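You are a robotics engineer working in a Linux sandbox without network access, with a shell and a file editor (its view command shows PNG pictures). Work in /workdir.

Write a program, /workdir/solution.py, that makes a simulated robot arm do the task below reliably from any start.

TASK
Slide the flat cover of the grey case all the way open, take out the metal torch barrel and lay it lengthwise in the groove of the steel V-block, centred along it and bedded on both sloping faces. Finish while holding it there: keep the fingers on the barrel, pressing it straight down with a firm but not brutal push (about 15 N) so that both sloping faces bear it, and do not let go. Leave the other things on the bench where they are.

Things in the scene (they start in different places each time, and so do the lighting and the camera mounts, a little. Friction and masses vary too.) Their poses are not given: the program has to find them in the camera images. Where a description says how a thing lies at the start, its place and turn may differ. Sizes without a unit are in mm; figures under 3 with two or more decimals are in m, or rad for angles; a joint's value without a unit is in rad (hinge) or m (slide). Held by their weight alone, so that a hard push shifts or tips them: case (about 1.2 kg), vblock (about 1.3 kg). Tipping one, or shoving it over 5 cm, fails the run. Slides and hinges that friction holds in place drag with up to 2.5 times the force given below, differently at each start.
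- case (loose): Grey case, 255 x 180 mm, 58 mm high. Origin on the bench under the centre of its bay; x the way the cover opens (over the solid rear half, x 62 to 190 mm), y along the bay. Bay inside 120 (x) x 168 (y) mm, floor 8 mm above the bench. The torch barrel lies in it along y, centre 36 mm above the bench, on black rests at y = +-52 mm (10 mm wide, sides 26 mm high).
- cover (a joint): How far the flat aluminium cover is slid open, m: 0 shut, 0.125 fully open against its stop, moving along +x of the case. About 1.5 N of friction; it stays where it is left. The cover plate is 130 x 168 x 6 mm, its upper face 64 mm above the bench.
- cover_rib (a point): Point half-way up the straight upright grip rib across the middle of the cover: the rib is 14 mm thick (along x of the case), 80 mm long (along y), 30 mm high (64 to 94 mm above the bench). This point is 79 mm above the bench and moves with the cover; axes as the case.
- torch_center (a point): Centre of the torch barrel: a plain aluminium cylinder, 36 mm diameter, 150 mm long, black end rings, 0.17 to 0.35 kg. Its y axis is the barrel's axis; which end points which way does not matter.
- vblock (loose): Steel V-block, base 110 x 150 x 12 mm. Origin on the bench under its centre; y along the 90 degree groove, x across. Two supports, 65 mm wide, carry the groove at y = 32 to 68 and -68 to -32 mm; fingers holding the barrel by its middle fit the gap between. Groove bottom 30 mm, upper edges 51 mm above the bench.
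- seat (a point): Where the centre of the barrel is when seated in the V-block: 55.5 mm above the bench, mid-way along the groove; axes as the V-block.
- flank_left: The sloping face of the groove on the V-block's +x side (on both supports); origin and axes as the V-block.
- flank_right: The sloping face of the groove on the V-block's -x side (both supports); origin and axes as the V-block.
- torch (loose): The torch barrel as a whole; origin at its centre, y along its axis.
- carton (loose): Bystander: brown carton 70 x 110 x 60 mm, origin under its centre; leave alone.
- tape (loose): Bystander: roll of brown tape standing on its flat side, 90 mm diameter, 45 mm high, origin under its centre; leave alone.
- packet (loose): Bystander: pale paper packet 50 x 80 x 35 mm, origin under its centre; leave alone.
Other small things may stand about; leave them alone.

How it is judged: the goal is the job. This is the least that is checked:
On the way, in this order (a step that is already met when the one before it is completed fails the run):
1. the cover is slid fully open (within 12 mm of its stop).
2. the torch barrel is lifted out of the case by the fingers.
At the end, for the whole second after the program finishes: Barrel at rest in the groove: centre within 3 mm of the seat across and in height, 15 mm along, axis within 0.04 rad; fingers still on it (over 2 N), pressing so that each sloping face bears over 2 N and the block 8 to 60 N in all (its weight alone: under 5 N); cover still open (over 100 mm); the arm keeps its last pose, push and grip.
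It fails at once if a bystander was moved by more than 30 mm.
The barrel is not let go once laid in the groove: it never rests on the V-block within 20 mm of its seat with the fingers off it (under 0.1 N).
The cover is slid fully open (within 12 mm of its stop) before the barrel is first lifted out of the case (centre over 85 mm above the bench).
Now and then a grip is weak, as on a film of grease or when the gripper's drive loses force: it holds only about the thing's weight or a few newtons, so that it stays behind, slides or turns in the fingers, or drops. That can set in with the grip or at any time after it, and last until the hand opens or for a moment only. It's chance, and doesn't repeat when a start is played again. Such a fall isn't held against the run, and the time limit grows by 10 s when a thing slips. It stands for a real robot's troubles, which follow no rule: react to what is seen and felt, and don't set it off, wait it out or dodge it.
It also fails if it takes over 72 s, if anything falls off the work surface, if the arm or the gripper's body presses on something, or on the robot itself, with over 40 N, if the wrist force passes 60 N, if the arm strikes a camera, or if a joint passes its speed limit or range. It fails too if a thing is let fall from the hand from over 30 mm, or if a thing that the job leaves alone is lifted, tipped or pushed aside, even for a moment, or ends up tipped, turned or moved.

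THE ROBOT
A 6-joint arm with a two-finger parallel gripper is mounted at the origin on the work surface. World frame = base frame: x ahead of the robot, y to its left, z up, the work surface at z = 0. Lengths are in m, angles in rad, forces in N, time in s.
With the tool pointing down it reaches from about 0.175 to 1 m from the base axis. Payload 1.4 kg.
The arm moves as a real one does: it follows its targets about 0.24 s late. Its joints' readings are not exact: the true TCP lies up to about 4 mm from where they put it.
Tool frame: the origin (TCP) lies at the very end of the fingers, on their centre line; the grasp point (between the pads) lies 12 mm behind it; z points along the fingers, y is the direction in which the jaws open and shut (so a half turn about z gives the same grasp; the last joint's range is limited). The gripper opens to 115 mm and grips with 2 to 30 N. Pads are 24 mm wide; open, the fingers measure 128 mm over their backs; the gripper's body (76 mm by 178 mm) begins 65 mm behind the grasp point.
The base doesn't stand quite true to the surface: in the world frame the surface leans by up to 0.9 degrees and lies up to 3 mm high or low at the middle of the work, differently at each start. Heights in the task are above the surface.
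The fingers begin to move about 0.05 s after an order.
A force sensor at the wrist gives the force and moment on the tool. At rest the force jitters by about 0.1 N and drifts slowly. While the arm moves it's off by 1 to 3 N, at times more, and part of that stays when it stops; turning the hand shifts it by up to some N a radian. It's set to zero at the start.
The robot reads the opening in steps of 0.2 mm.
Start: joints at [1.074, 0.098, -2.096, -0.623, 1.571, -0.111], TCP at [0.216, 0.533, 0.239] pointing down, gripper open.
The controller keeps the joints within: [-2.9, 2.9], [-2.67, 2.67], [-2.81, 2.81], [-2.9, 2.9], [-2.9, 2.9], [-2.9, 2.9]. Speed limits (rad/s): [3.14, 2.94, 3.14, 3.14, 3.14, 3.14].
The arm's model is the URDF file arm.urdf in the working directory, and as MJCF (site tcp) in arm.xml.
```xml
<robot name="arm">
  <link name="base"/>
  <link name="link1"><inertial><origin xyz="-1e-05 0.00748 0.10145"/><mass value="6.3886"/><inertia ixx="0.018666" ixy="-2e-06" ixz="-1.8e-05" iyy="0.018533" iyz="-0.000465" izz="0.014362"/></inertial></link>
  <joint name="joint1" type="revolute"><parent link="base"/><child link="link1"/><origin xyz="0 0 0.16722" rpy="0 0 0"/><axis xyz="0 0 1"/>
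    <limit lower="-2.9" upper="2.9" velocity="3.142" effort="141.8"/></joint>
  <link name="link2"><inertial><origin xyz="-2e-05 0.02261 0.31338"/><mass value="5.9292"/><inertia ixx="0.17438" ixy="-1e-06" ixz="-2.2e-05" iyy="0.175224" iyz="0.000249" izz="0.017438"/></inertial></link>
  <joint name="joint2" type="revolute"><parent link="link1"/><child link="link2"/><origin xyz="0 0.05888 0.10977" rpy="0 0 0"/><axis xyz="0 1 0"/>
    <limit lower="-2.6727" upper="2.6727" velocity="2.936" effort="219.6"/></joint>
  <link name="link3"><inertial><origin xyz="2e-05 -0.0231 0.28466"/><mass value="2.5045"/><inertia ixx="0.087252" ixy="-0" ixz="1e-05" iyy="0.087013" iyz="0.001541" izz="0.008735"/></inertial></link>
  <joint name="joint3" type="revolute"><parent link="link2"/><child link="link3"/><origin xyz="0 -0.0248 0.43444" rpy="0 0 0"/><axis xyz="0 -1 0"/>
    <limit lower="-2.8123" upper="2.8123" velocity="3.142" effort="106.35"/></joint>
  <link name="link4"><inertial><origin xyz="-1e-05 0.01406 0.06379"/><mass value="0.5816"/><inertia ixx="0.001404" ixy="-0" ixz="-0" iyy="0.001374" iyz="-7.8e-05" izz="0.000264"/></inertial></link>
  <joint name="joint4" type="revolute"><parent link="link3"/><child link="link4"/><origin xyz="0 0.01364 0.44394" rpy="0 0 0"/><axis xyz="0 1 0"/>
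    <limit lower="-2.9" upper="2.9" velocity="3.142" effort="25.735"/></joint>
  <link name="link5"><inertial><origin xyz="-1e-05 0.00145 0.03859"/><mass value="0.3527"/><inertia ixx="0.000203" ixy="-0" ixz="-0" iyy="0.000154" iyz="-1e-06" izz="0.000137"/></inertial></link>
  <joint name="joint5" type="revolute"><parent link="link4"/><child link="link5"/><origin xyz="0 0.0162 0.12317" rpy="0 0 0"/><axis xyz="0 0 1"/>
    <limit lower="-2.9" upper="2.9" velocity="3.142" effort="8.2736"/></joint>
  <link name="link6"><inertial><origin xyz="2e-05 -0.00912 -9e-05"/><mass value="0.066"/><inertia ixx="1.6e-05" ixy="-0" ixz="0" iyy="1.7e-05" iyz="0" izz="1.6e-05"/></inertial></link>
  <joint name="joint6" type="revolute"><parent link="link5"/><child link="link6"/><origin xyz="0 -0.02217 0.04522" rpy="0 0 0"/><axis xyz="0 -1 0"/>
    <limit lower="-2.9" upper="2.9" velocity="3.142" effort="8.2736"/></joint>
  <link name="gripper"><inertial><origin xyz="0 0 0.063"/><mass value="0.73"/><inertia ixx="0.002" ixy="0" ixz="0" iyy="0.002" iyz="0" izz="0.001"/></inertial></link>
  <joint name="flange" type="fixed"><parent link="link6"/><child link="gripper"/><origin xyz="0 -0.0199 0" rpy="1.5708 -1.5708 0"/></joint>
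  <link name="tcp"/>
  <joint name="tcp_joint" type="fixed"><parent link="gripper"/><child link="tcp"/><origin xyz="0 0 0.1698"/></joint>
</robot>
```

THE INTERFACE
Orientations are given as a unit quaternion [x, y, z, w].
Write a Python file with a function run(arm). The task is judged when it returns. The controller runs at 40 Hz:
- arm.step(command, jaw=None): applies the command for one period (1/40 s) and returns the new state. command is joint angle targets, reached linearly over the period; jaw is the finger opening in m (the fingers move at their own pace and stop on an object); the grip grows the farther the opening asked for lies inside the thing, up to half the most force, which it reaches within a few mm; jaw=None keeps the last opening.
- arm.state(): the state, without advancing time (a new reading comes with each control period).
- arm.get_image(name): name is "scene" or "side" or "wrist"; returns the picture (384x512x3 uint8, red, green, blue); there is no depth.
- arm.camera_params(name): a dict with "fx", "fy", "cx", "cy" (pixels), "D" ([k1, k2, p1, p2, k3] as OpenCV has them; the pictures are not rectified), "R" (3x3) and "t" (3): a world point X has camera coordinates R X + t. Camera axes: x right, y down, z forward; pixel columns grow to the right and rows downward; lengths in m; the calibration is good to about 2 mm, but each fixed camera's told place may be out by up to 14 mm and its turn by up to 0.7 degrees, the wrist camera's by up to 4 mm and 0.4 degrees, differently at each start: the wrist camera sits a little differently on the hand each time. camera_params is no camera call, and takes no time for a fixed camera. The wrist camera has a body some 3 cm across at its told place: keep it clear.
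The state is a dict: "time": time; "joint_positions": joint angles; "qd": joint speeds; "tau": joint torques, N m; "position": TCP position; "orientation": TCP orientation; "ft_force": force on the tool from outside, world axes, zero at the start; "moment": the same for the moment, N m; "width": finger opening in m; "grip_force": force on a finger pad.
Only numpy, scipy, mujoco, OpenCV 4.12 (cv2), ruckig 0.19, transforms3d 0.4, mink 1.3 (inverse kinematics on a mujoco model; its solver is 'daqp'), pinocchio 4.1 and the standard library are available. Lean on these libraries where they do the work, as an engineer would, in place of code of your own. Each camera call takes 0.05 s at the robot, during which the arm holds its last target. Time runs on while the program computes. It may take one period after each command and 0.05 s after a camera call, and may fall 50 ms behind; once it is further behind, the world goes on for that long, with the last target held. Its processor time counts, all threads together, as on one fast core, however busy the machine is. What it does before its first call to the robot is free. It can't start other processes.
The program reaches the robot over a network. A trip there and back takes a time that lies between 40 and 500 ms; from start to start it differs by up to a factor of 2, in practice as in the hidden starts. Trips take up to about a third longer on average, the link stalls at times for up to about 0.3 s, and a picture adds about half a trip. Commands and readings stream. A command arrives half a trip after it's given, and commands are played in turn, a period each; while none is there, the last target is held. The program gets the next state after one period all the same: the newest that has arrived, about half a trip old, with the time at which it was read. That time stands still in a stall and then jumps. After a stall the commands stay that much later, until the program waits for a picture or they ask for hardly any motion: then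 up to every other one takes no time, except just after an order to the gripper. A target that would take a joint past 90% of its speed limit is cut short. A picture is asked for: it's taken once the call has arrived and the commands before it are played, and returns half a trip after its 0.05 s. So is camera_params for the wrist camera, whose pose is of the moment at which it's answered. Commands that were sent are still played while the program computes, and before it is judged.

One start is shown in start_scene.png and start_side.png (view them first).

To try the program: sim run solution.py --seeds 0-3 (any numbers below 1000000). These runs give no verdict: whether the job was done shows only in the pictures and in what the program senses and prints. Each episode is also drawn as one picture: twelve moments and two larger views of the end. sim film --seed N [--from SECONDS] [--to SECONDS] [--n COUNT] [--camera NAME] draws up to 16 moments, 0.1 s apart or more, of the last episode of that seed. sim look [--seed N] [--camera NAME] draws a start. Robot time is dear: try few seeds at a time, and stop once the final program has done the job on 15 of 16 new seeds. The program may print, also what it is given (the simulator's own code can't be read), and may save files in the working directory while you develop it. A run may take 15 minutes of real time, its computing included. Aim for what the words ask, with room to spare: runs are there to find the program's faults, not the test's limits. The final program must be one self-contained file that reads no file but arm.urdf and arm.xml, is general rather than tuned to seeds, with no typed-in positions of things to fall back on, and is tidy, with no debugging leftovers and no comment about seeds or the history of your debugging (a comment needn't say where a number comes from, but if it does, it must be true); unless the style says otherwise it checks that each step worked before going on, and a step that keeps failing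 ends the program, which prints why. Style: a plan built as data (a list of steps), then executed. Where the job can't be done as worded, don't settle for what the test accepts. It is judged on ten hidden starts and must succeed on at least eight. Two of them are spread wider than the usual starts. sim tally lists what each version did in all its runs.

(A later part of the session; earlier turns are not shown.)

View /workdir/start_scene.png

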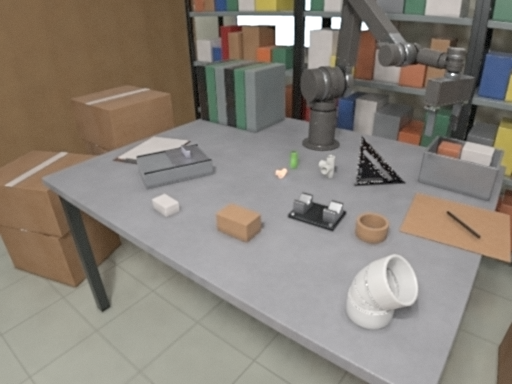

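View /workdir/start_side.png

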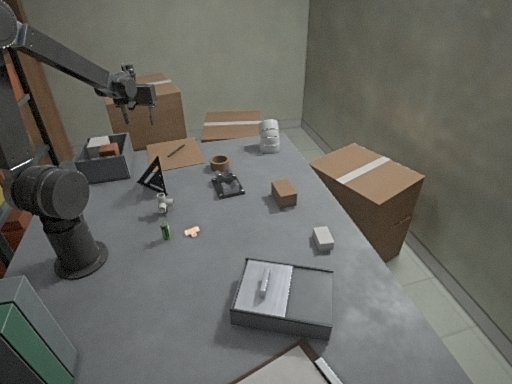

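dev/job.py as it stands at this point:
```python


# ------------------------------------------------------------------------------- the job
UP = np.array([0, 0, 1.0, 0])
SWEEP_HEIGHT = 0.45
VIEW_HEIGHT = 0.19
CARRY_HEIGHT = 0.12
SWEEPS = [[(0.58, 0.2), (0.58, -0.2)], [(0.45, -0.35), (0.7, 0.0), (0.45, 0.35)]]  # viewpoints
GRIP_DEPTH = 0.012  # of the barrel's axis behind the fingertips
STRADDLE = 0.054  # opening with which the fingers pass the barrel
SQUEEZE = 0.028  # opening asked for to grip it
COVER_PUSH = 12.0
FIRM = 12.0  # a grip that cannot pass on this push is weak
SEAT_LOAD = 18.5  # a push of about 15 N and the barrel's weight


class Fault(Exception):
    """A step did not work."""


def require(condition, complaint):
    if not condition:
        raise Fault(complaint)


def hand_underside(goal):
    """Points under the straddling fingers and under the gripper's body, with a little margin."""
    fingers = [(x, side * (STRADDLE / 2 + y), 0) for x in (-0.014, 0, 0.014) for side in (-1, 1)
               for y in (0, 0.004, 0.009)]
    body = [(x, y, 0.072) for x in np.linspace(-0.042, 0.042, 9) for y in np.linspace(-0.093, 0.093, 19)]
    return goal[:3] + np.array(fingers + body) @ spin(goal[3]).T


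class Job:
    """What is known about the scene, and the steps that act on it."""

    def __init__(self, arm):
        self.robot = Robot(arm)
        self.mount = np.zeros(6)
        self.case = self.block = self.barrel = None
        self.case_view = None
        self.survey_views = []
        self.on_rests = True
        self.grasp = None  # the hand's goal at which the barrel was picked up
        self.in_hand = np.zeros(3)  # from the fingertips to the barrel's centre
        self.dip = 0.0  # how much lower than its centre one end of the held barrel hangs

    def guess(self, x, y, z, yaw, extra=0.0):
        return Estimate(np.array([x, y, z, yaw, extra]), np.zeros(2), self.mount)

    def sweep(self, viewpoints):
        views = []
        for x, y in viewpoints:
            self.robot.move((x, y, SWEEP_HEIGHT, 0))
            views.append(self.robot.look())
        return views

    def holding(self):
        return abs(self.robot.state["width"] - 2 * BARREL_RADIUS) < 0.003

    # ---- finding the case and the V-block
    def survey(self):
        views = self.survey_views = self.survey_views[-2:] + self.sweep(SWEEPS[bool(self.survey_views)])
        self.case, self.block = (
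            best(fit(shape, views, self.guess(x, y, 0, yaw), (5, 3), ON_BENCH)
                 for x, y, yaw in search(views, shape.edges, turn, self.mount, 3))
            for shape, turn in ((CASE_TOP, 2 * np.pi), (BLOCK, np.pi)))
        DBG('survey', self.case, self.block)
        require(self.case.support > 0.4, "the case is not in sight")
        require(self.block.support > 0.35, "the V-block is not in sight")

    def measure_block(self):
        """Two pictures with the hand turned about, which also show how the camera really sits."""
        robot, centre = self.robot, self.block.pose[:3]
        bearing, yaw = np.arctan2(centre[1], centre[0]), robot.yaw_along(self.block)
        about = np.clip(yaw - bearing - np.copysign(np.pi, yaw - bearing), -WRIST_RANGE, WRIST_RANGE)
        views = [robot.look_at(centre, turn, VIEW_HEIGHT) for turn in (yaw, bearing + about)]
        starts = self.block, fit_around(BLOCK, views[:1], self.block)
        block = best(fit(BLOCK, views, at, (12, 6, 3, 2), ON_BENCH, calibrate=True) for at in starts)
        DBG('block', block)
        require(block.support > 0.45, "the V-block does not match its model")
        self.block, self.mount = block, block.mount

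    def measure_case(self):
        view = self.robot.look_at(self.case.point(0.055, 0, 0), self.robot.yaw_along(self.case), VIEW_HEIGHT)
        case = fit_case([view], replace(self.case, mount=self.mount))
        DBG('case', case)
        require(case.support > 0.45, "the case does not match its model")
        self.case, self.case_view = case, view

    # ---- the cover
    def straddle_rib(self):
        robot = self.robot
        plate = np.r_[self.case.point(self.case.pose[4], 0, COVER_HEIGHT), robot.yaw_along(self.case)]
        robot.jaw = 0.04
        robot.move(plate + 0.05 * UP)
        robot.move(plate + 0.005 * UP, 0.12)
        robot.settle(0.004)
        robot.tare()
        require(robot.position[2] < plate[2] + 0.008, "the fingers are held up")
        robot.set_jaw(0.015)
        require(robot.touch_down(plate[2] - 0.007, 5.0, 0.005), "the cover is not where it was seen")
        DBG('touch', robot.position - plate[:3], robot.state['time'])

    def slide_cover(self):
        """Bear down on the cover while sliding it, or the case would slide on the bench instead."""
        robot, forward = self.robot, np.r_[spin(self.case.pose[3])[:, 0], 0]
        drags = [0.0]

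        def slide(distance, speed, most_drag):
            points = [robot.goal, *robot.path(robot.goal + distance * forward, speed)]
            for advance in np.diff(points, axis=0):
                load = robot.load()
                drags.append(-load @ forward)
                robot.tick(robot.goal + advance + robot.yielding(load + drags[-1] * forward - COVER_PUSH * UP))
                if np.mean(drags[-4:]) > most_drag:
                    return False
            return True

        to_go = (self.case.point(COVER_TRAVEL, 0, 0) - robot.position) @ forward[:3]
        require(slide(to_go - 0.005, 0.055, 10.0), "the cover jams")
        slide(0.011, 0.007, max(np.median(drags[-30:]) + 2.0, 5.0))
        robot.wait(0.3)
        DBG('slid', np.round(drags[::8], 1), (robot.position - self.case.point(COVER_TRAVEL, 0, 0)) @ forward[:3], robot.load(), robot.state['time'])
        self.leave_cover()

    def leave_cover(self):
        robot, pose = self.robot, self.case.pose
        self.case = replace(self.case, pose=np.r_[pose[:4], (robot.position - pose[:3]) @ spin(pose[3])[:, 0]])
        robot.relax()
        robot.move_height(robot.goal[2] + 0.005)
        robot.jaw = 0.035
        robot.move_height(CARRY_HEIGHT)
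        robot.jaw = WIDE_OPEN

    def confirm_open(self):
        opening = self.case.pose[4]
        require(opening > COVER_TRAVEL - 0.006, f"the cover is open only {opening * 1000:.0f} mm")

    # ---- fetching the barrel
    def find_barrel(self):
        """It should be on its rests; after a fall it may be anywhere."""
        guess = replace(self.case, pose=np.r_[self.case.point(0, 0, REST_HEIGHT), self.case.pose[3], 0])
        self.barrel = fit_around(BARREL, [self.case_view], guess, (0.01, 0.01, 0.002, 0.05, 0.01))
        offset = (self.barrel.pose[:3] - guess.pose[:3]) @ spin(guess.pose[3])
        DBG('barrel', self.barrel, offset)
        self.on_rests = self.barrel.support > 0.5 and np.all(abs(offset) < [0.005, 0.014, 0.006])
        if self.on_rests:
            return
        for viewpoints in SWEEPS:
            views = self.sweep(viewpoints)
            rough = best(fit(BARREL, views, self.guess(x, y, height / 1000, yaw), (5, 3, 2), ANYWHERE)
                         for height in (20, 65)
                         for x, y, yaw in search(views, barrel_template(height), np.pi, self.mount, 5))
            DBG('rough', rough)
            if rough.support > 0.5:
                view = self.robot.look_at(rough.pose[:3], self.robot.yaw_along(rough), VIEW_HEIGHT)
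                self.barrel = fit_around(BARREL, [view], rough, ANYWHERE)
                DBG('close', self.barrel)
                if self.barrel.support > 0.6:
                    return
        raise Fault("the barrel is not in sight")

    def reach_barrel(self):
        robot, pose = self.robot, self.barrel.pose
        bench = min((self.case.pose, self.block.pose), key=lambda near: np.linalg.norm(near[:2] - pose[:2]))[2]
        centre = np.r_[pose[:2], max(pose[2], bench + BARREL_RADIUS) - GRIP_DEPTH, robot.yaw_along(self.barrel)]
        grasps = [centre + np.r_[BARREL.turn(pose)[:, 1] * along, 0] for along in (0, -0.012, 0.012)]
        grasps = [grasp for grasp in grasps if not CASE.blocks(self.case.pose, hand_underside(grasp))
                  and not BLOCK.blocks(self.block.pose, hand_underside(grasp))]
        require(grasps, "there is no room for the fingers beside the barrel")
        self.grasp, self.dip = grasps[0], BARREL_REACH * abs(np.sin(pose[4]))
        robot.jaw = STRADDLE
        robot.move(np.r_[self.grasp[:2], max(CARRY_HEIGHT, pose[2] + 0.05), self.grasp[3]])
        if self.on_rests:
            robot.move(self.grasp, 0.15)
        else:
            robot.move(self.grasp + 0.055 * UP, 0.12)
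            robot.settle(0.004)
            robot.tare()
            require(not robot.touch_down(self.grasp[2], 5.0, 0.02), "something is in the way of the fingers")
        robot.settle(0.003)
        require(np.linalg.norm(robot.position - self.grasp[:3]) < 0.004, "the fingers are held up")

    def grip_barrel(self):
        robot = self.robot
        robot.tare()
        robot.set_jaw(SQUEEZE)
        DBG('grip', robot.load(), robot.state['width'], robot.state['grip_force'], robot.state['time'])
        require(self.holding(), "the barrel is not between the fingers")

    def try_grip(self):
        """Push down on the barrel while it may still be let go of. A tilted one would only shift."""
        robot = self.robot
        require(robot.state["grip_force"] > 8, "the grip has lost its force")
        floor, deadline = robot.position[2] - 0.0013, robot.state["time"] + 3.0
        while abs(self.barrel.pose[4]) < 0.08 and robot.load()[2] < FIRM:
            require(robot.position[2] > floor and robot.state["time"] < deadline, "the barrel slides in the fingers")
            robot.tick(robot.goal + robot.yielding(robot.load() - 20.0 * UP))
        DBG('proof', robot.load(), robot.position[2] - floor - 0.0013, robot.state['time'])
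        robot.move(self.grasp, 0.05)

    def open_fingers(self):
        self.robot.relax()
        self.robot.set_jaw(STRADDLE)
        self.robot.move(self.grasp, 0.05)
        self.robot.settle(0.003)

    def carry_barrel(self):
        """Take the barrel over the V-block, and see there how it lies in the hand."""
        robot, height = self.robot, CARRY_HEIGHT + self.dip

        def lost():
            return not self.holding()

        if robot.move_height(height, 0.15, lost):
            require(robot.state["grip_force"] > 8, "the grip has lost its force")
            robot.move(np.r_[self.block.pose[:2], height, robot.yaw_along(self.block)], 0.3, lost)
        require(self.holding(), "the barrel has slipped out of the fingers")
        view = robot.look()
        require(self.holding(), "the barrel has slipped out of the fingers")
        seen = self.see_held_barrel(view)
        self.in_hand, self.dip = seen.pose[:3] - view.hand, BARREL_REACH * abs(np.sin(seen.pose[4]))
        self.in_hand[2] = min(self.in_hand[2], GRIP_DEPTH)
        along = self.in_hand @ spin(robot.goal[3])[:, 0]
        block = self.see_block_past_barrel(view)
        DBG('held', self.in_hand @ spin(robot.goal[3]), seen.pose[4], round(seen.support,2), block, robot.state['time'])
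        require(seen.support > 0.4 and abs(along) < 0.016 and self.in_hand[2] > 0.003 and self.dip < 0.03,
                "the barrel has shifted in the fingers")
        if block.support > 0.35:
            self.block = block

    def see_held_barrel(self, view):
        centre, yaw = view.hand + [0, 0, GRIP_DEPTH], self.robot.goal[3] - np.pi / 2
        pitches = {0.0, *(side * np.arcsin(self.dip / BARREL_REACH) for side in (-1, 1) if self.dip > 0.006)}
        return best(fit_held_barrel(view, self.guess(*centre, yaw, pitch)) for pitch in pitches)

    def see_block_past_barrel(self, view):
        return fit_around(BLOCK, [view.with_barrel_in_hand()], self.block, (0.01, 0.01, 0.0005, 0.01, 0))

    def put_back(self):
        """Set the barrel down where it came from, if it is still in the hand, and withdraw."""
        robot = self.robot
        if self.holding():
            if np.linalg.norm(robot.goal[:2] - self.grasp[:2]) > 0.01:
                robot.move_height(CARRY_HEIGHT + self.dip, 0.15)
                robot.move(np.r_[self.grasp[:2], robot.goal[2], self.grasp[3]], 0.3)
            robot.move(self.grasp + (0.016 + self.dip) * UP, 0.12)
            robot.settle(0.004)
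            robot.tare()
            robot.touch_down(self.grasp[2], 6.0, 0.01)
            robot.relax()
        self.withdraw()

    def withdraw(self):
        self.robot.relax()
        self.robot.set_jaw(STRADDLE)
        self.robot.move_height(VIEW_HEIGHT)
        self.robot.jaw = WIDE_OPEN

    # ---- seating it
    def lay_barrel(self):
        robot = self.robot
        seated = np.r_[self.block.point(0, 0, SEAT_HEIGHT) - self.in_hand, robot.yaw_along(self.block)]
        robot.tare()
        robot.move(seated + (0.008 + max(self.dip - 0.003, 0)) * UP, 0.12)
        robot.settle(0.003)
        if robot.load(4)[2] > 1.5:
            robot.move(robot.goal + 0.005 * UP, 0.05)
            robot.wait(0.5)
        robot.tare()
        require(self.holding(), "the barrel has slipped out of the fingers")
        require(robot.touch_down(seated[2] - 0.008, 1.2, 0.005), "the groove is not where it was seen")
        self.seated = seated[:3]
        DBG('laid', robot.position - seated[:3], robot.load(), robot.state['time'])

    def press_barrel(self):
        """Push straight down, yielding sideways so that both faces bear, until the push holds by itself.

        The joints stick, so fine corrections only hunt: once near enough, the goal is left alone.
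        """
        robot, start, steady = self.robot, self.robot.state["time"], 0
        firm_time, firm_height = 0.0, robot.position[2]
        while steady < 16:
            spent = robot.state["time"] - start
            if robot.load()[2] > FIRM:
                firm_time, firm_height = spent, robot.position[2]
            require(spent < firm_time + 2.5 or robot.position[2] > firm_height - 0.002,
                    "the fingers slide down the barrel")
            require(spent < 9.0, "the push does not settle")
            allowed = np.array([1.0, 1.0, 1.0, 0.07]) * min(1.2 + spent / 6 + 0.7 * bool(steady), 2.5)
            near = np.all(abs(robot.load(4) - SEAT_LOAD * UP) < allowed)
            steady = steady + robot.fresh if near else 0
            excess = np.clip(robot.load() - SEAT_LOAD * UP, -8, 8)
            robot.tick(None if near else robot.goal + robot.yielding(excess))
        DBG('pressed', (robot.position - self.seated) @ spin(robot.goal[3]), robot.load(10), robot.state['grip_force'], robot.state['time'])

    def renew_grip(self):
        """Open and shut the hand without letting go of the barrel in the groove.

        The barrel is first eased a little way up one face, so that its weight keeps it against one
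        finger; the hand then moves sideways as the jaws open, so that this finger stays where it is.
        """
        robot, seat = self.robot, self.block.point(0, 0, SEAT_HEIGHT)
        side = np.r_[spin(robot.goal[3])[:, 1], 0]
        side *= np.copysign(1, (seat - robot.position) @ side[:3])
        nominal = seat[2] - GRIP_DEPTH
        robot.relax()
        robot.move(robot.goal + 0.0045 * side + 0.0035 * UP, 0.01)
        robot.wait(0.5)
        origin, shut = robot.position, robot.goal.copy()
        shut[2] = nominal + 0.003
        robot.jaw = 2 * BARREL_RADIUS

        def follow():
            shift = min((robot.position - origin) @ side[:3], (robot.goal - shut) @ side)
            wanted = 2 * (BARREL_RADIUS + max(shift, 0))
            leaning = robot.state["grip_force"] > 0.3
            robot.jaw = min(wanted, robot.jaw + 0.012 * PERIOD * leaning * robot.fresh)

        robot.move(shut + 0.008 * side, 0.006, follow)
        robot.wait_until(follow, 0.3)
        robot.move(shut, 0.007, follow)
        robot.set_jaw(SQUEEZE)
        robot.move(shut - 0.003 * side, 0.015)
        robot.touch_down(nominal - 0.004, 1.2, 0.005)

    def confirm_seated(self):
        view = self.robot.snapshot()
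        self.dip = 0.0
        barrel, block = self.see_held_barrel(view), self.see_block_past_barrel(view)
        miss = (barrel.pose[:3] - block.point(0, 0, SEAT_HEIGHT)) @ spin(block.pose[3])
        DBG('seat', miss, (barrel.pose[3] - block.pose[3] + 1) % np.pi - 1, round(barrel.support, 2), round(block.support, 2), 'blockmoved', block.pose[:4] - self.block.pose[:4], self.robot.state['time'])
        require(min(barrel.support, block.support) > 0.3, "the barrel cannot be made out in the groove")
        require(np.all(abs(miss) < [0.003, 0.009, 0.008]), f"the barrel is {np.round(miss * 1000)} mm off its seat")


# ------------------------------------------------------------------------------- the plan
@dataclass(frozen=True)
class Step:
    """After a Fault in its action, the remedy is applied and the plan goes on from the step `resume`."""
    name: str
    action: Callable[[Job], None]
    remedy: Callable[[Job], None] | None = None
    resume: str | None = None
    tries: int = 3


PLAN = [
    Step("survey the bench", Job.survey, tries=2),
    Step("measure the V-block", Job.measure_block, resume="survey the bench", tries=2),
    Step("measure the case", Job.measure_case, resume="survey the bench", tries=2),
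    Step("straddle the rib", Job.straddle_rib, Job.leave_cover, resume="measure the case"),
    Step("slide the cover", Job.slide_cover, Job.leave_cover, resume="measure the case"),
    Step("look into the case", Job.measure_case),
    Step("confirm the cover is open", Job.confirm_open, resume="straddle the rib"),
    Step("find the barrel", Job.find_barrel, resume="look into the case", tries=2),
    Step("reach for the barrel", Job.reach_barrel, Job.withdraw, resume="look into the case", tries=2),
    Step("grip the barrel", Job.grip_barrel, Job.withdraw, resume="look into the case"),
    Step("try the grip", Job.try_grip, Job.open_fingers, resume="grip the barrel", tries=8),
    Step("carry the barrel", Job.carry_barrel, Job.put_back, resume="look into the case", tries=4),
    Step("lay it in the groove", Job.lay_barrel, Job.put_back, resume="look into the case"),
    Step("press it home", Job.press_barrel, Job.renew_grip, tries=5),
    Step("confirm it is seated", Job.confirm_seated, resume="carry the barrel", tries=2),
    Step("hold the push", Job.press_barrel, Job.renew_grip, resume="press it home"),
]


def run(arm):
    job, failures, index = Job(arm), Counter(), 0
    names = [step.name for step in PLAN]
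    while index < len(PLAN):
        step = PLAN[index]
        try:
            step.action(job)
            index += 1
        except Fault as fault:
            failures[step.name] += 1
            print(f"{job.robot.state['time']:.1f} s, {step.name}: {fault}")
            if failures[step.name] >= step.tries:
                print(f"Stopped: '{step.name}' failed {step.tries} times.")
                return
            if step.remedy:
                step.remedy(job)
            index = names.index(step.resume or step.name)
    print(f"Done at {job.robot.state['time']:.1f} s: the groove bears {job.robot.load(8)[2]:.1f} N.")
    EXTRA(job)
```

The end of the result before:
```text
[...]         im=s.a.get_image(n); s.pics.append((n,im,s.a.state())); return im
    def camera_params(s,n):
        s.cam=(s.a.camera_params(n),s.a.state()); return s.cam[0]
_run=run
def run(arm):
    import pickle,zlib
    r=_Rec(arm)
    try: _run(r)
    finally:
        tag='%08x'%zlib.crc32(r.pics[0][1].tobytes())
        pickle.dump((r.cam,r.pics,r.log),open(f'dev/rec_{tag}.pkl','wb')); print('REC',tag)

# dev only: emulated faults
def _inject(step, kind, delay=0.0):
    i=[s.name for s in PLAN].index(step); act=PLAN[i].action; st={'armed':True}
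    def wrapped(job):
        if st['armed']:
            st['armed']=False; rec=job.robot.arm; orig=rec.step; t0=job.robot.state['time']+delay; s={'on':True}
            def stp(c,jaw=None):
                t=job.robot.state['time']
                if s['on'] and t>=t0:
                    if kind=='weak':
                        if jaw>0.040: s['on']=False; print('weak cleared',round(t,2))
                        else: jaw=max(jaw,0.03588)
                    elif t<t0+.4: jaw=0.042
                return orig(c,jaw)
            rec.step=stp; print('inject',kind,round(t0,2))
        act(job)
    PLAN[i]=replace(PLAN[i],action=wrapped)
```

```bash
cd /workdir && cp dev/job.py dev/job_dbg.py && python - <<'E'
import re
s=open('dev/job.py').read()
s=''.join(l for l in s.splitlines(True) if not re.match(r'\s*(DBG|EXTRA)\(',l) and 'self.seated = ' not in l)
def rep(a,b):
    global s
    assert s.count(a)==1,(a,s.count(a)); s=s.replace(a,b)
rep('''def hand_underside(goal):''','''def mm(lengths):
    return ", ".join(f"{1000 * length:.1f}" for length in np.atleast_1d(lengths)) + " mm"


def hand_underside(goal):''')
rep('''    """What is known about the scene, and the steps that act on it."""''','''    """What is known about the scene, and the steps that act on it. A step may return a note for the log."""''')
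rep('''        self.block, self.mount = block, block.mount
''','''        self.block, self.mount = block, block.mount
        return f"it stands at {mm(block.pose[:2])}"
''')
rep('''        self.case, self.case_view = case, view
''','''        self.case, self.case_view = case, view
        return f"it stands at {mm(case.pose[:2])}, open by {mm(case.pose[4])}"
''')
rep('''f"the cover is open only {opening * 1000:.0f} mm")''','''f"the cover is open only {mm(opening)}")''')
rep('''self.barrel.support > 0.5 and np.all(abs(offset) < [0.005, 0.014, 0.006])
        if self.on_rests:
            return
''','''self.barrel.support > 0.45 and np.all(abs(offset) < [0.005, 0.014, 0.006])
        if self.on_rests:
            return "it is on its rests"
''')
rep('if rough.support > 0.5:','if rough.support > 0.45:')
rep('''                if self.barrel.support > 0.6:
                    return
''','''                if self.barrel.support > 0.55:
                    return f"it lies at {mm(self.barrel.pose[:3])}"
''')
rep('''            robot.tick(None if near else robot.goal + robot.yielding(excess))
''','''            robot.tick(None if near else robot.goal + robot.yielding(excess))
        load = robot.load(8)
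        return (f"the groove bears {load[2]:.1f} N, {np.hypot(*load[:2]):.1f} N sideways; "
                f"the grip is {robot.state['grip_force']:.1f} N")
''')
rep('''        require(min(barrel.support, block.support) > 0.3, "the barrel cannot be made out in the groove")
        require(np.all(abs(miss) < [0.003, 0.009, 0.008]), f"the barrel is {np.round(miss * 1000)} mm off its seat")
''','''        skew = abs(np.sin(barrel.pose[3] - block.pose[3]))
        note = f"the barrel is {mm(miss)} (across, along, up) and {skew:.3f} rad off its seat"
        require(min(barrel.support, block.support) > 0.3, "the barrel cannot be made out in the groove")
        require(np.all(abs(miss) < [0.003, 0.009, 0.008]) and skew < 0.03, note)
        return note
''')
rep('''    action: Callable[[Job], None]
''','''    action: Callable[[Job], str | None]
''')
i=s.index('def run(arm):')
s=s[:i]+'''def run(arm):
    job, failures, index = Job(arm), Counter(), 0
    names = [step.name for step in PLAN]

    def log(step, note):
        print(f"{job.robot.state['time']:4.1f} s  {step.name}: {note}")

    while index < len(PLAN):
        step = PLAN[index]
        try:
            log(step, step.action(job) or "done")
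            index += 1
        except Fault as fault:
            log(step, f"FAILED, {fault}")
            failures[step.name] += 1
            if failures[step.name] >= step.tries:
                print(f"Stopped: '{step.name}' failed {step.tries} times, last because {fault}.")
                return
            if step.remedy:
                step.remedy(job)
            index = names.index(step.resume or step.name)
    print("Finished, still pressing the barrel into the groove.")
'''
open('dev/job.py','w').write(s)
E
cat dev/vision.py dev/motion.py dev/job.py > solution.py
python - <<'E'
import ast,re,collections
src=open('/workdir/solution.py').read()
t=ast.parse(src)
words=collections.Counter(re.findall(r'\w+',src))
for n in ast.walk(t):
    names=[]
    if isinstance(n,(ast.FunctionDef,ast.ClassDef)): names=[n.name]
    elif isinstance(n,ast.Name) and isinstance(n.ctx,ast.Store): names=[n.id]
    elif isinstance(n,ast.Attribute) and isinstance(n.ctx,ast.Store): names=[n.attr]
    elif isinstance(n,ast.alias): names=[n.asname or n.name]
    for x in names:
        if words[x]<2: print('once:',x)
print(len(src.splitlines()), max(map(len,src.splitlines())))
E
grep -n "DBG\|EXTRA\|seed" solution.py; sim run solution.py --seeds 100-103
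```

```text
once: max_velocity
once: max_acceleration
once: max_jerk
once: synchronization
once: current_position
once: target_position
881 117
seed 100: ran (37.98 s, 1.46 s of it while the program computed)
  peaks (forces smoothed over 0.04 s; joint_speed as a share of its limit): {'wrist_N': 20.21, 'joint_speed': 0.58}
  printed:
     4.5 s  survey the bench: done
     9.8 s  measure the V-block: it stands at 529.7, -312.5 mm
    12.2 s  measure the case: it stands at 523.9, 136.5 mm, open by 6.2 mm
    15.9 s  straddle the rib: done
    20.1 s  slide the cover: done
    21.7 s  look into the case: it stands at 526.4, 135.0 mm, open by 124.6 mm
    21.7 s  confirm the cover is open: done
    21.7 s  find the barrel: it is on its rests
    24.0 s  reach for the barrel: done
    24.5 s  grip the barrel: done
    25.9 s  try the grip: done
    29.4 s  carry the barrel: done
    33.3 s  lay it in the groove: done
    35.9 s  press it home: the groove bears 17.2 N, 1.0 N sideways; the grip is 15.0 N
    36.0 s  confirm it is seated: the barrel is 0.1, -5.6, -0.0 mm (across, along, up) and 0.002 rad off its seat
    36.6 s  hold the push: the groove bears 17.3 N, 1.0 N sideways; the grip is 15.0 N
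    Finished, still pressing the barrel into the groove.
seed 101: ran (41.17 s, 1.48 s of it while the program computed)
  peaks (forces smoothed over 0.04 s; joint_speed as a share of its limit): {'wrist_N': 19.36, 'joint_speed': 0.6}
  printed:
     4.6 s  survey the bench: done
    11.0 s  measure the V-block: it stands at 598.5, 264.1 mm
    13.7 s  measure the case: it stands at 539.6, -228.0 mm, open by 6.4 mm
    17.4 s  straddle the rib: done
    21.6 s  slide the cover: done
    23.3 s  look into the case: it stands at 542.8, -227.7 mm, open by 124.5 mm
    23.3 s  confirm the cover is open: done
    23.3 s  find the barrel: it is on its rests
    25.6 s  reach for the barrel: done
    26.1 s  grip the barrel: done
    27.4 s  try the grip: done
    31.2 s  carry the barrel: done
    34.7 s  lay it in the groove: done
    37.4 s  press it home: the groove bears 17.2 N, 1.5 N sideways; the grip is 15.0 N
    37.6 s  confirm it is seated: the barrel is 0.3, 0.0, 2.0 mm (across, along, up) and 0.002 rad off its seat
    39.8 s  hold the push: the groove bears 17.2 N, 1.1 N sideways; the grip is 15.0 N
    Finished, still pressing the barrel into the groove.
seed 102: ran (45.54 s, 1.48 s of it while the program computed)
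  peaks (forces smoothed over 0.04 s; joint_speed as a share of its limit): {'wrist_N': 17.0, 'joint_speed': 0.58}
  printed:
     4.4 s  survey the bench: done
    10.1 s  measure the V-block: it stands at 592.8, -256.7 mm
    12.7 s  measure the case: it stands at 449.9, 199.5 mm, open by 7.5 mm
    15.1 s  straddle the rib: done
    19.7 s  slide the cover: done
    21.2 s  look into the case: it stands at 453.5, 200.2 mm, open by 124.1 mm
    21.2 s  confirm the cover is open: done
    21.2 s  find the barrel: it is on its rests
    23.6 s  reach for the barrel: done
    24.0 s  grip the barrel: done
    25.4 s  try the grip: done
    29.0 s  carry the barrel: done
    32.2 s  lay it in the groove: done
    34.7 s  press it home: FAILED, the fingers slide down the barrel
    43.5 s  press it home: the groove bears 18.2 N, 0.8 N sideways; the grip is 15.0 N
    43.6 s  confirm it is seated: the barrel is -0.9, -0.5, 1.9 mm (across, along, up) and 0.004 rad off its seat
    44.2 s  hold the push: the groove bears 18.4 N, 0.8 N sideways; the grip is 15.0 N
    Finished, still pressing the barrel into the groove.
seed 103: ran (39.1 s, 1.51 s of it while the program computed)
  peaks (forces smoothed over 0.04 s; joint_speed as a share of its limit): {'wrist_N': 17.91, 'joint_speed': 0.64}
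  printed:
     4.4 s  survey the bench: done
    10.7 s  measure the V-block: it stands at 404.3, 266.4 mm
    13.8 s  measure the case: it stands at 429.1, -253.2 mm, open by 12.7 mm
    17.4 s  straddle the rib: done
    21.6 s  slide the cover: done
    23.2 s  look into the case: it stands at 433.3, -252.9 mm, open by 124.5 mm
    23.2 s  confirm the cover is open: done
    23.2 s  find the barrel: it is on its rests
    25.6 s  reach for the barrel: done
    26.0 s  grip the barrel: done
    27.3 s  try the grip: done
    31.0 s  carry the barrel: done
    34.4 s  lay it in the groove: done
    37.0 s  press it home: the groove bears 17.4 N, 0.7 N sideways; the grip is 15.0 N
    37.2 s  confirm it is seated: the barrel is -0.1, -0.3, 1.8 mm (across, along, up) and 0.005 rad off its seat
    37.7 s  hold the push: the groove bears 17.4 N, 0.7 N sideways; the grip is 15.0 N
    Finished, still pressing the barrel into the groove.
seed 100 drawn, picture: /workdir/pics/film_24_100.png
seed 101 drawn, picture: /workdir/pics/film_24_101.png
seed 102 drawn, picture: /workdir/pics/film_24_102.png
seed 103 drawn, picture: /workdir/pics/film_24_103.png
4 run
```

View /workdir/pics/film_24_102.png

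View /workdir/pics/film_24_100.png

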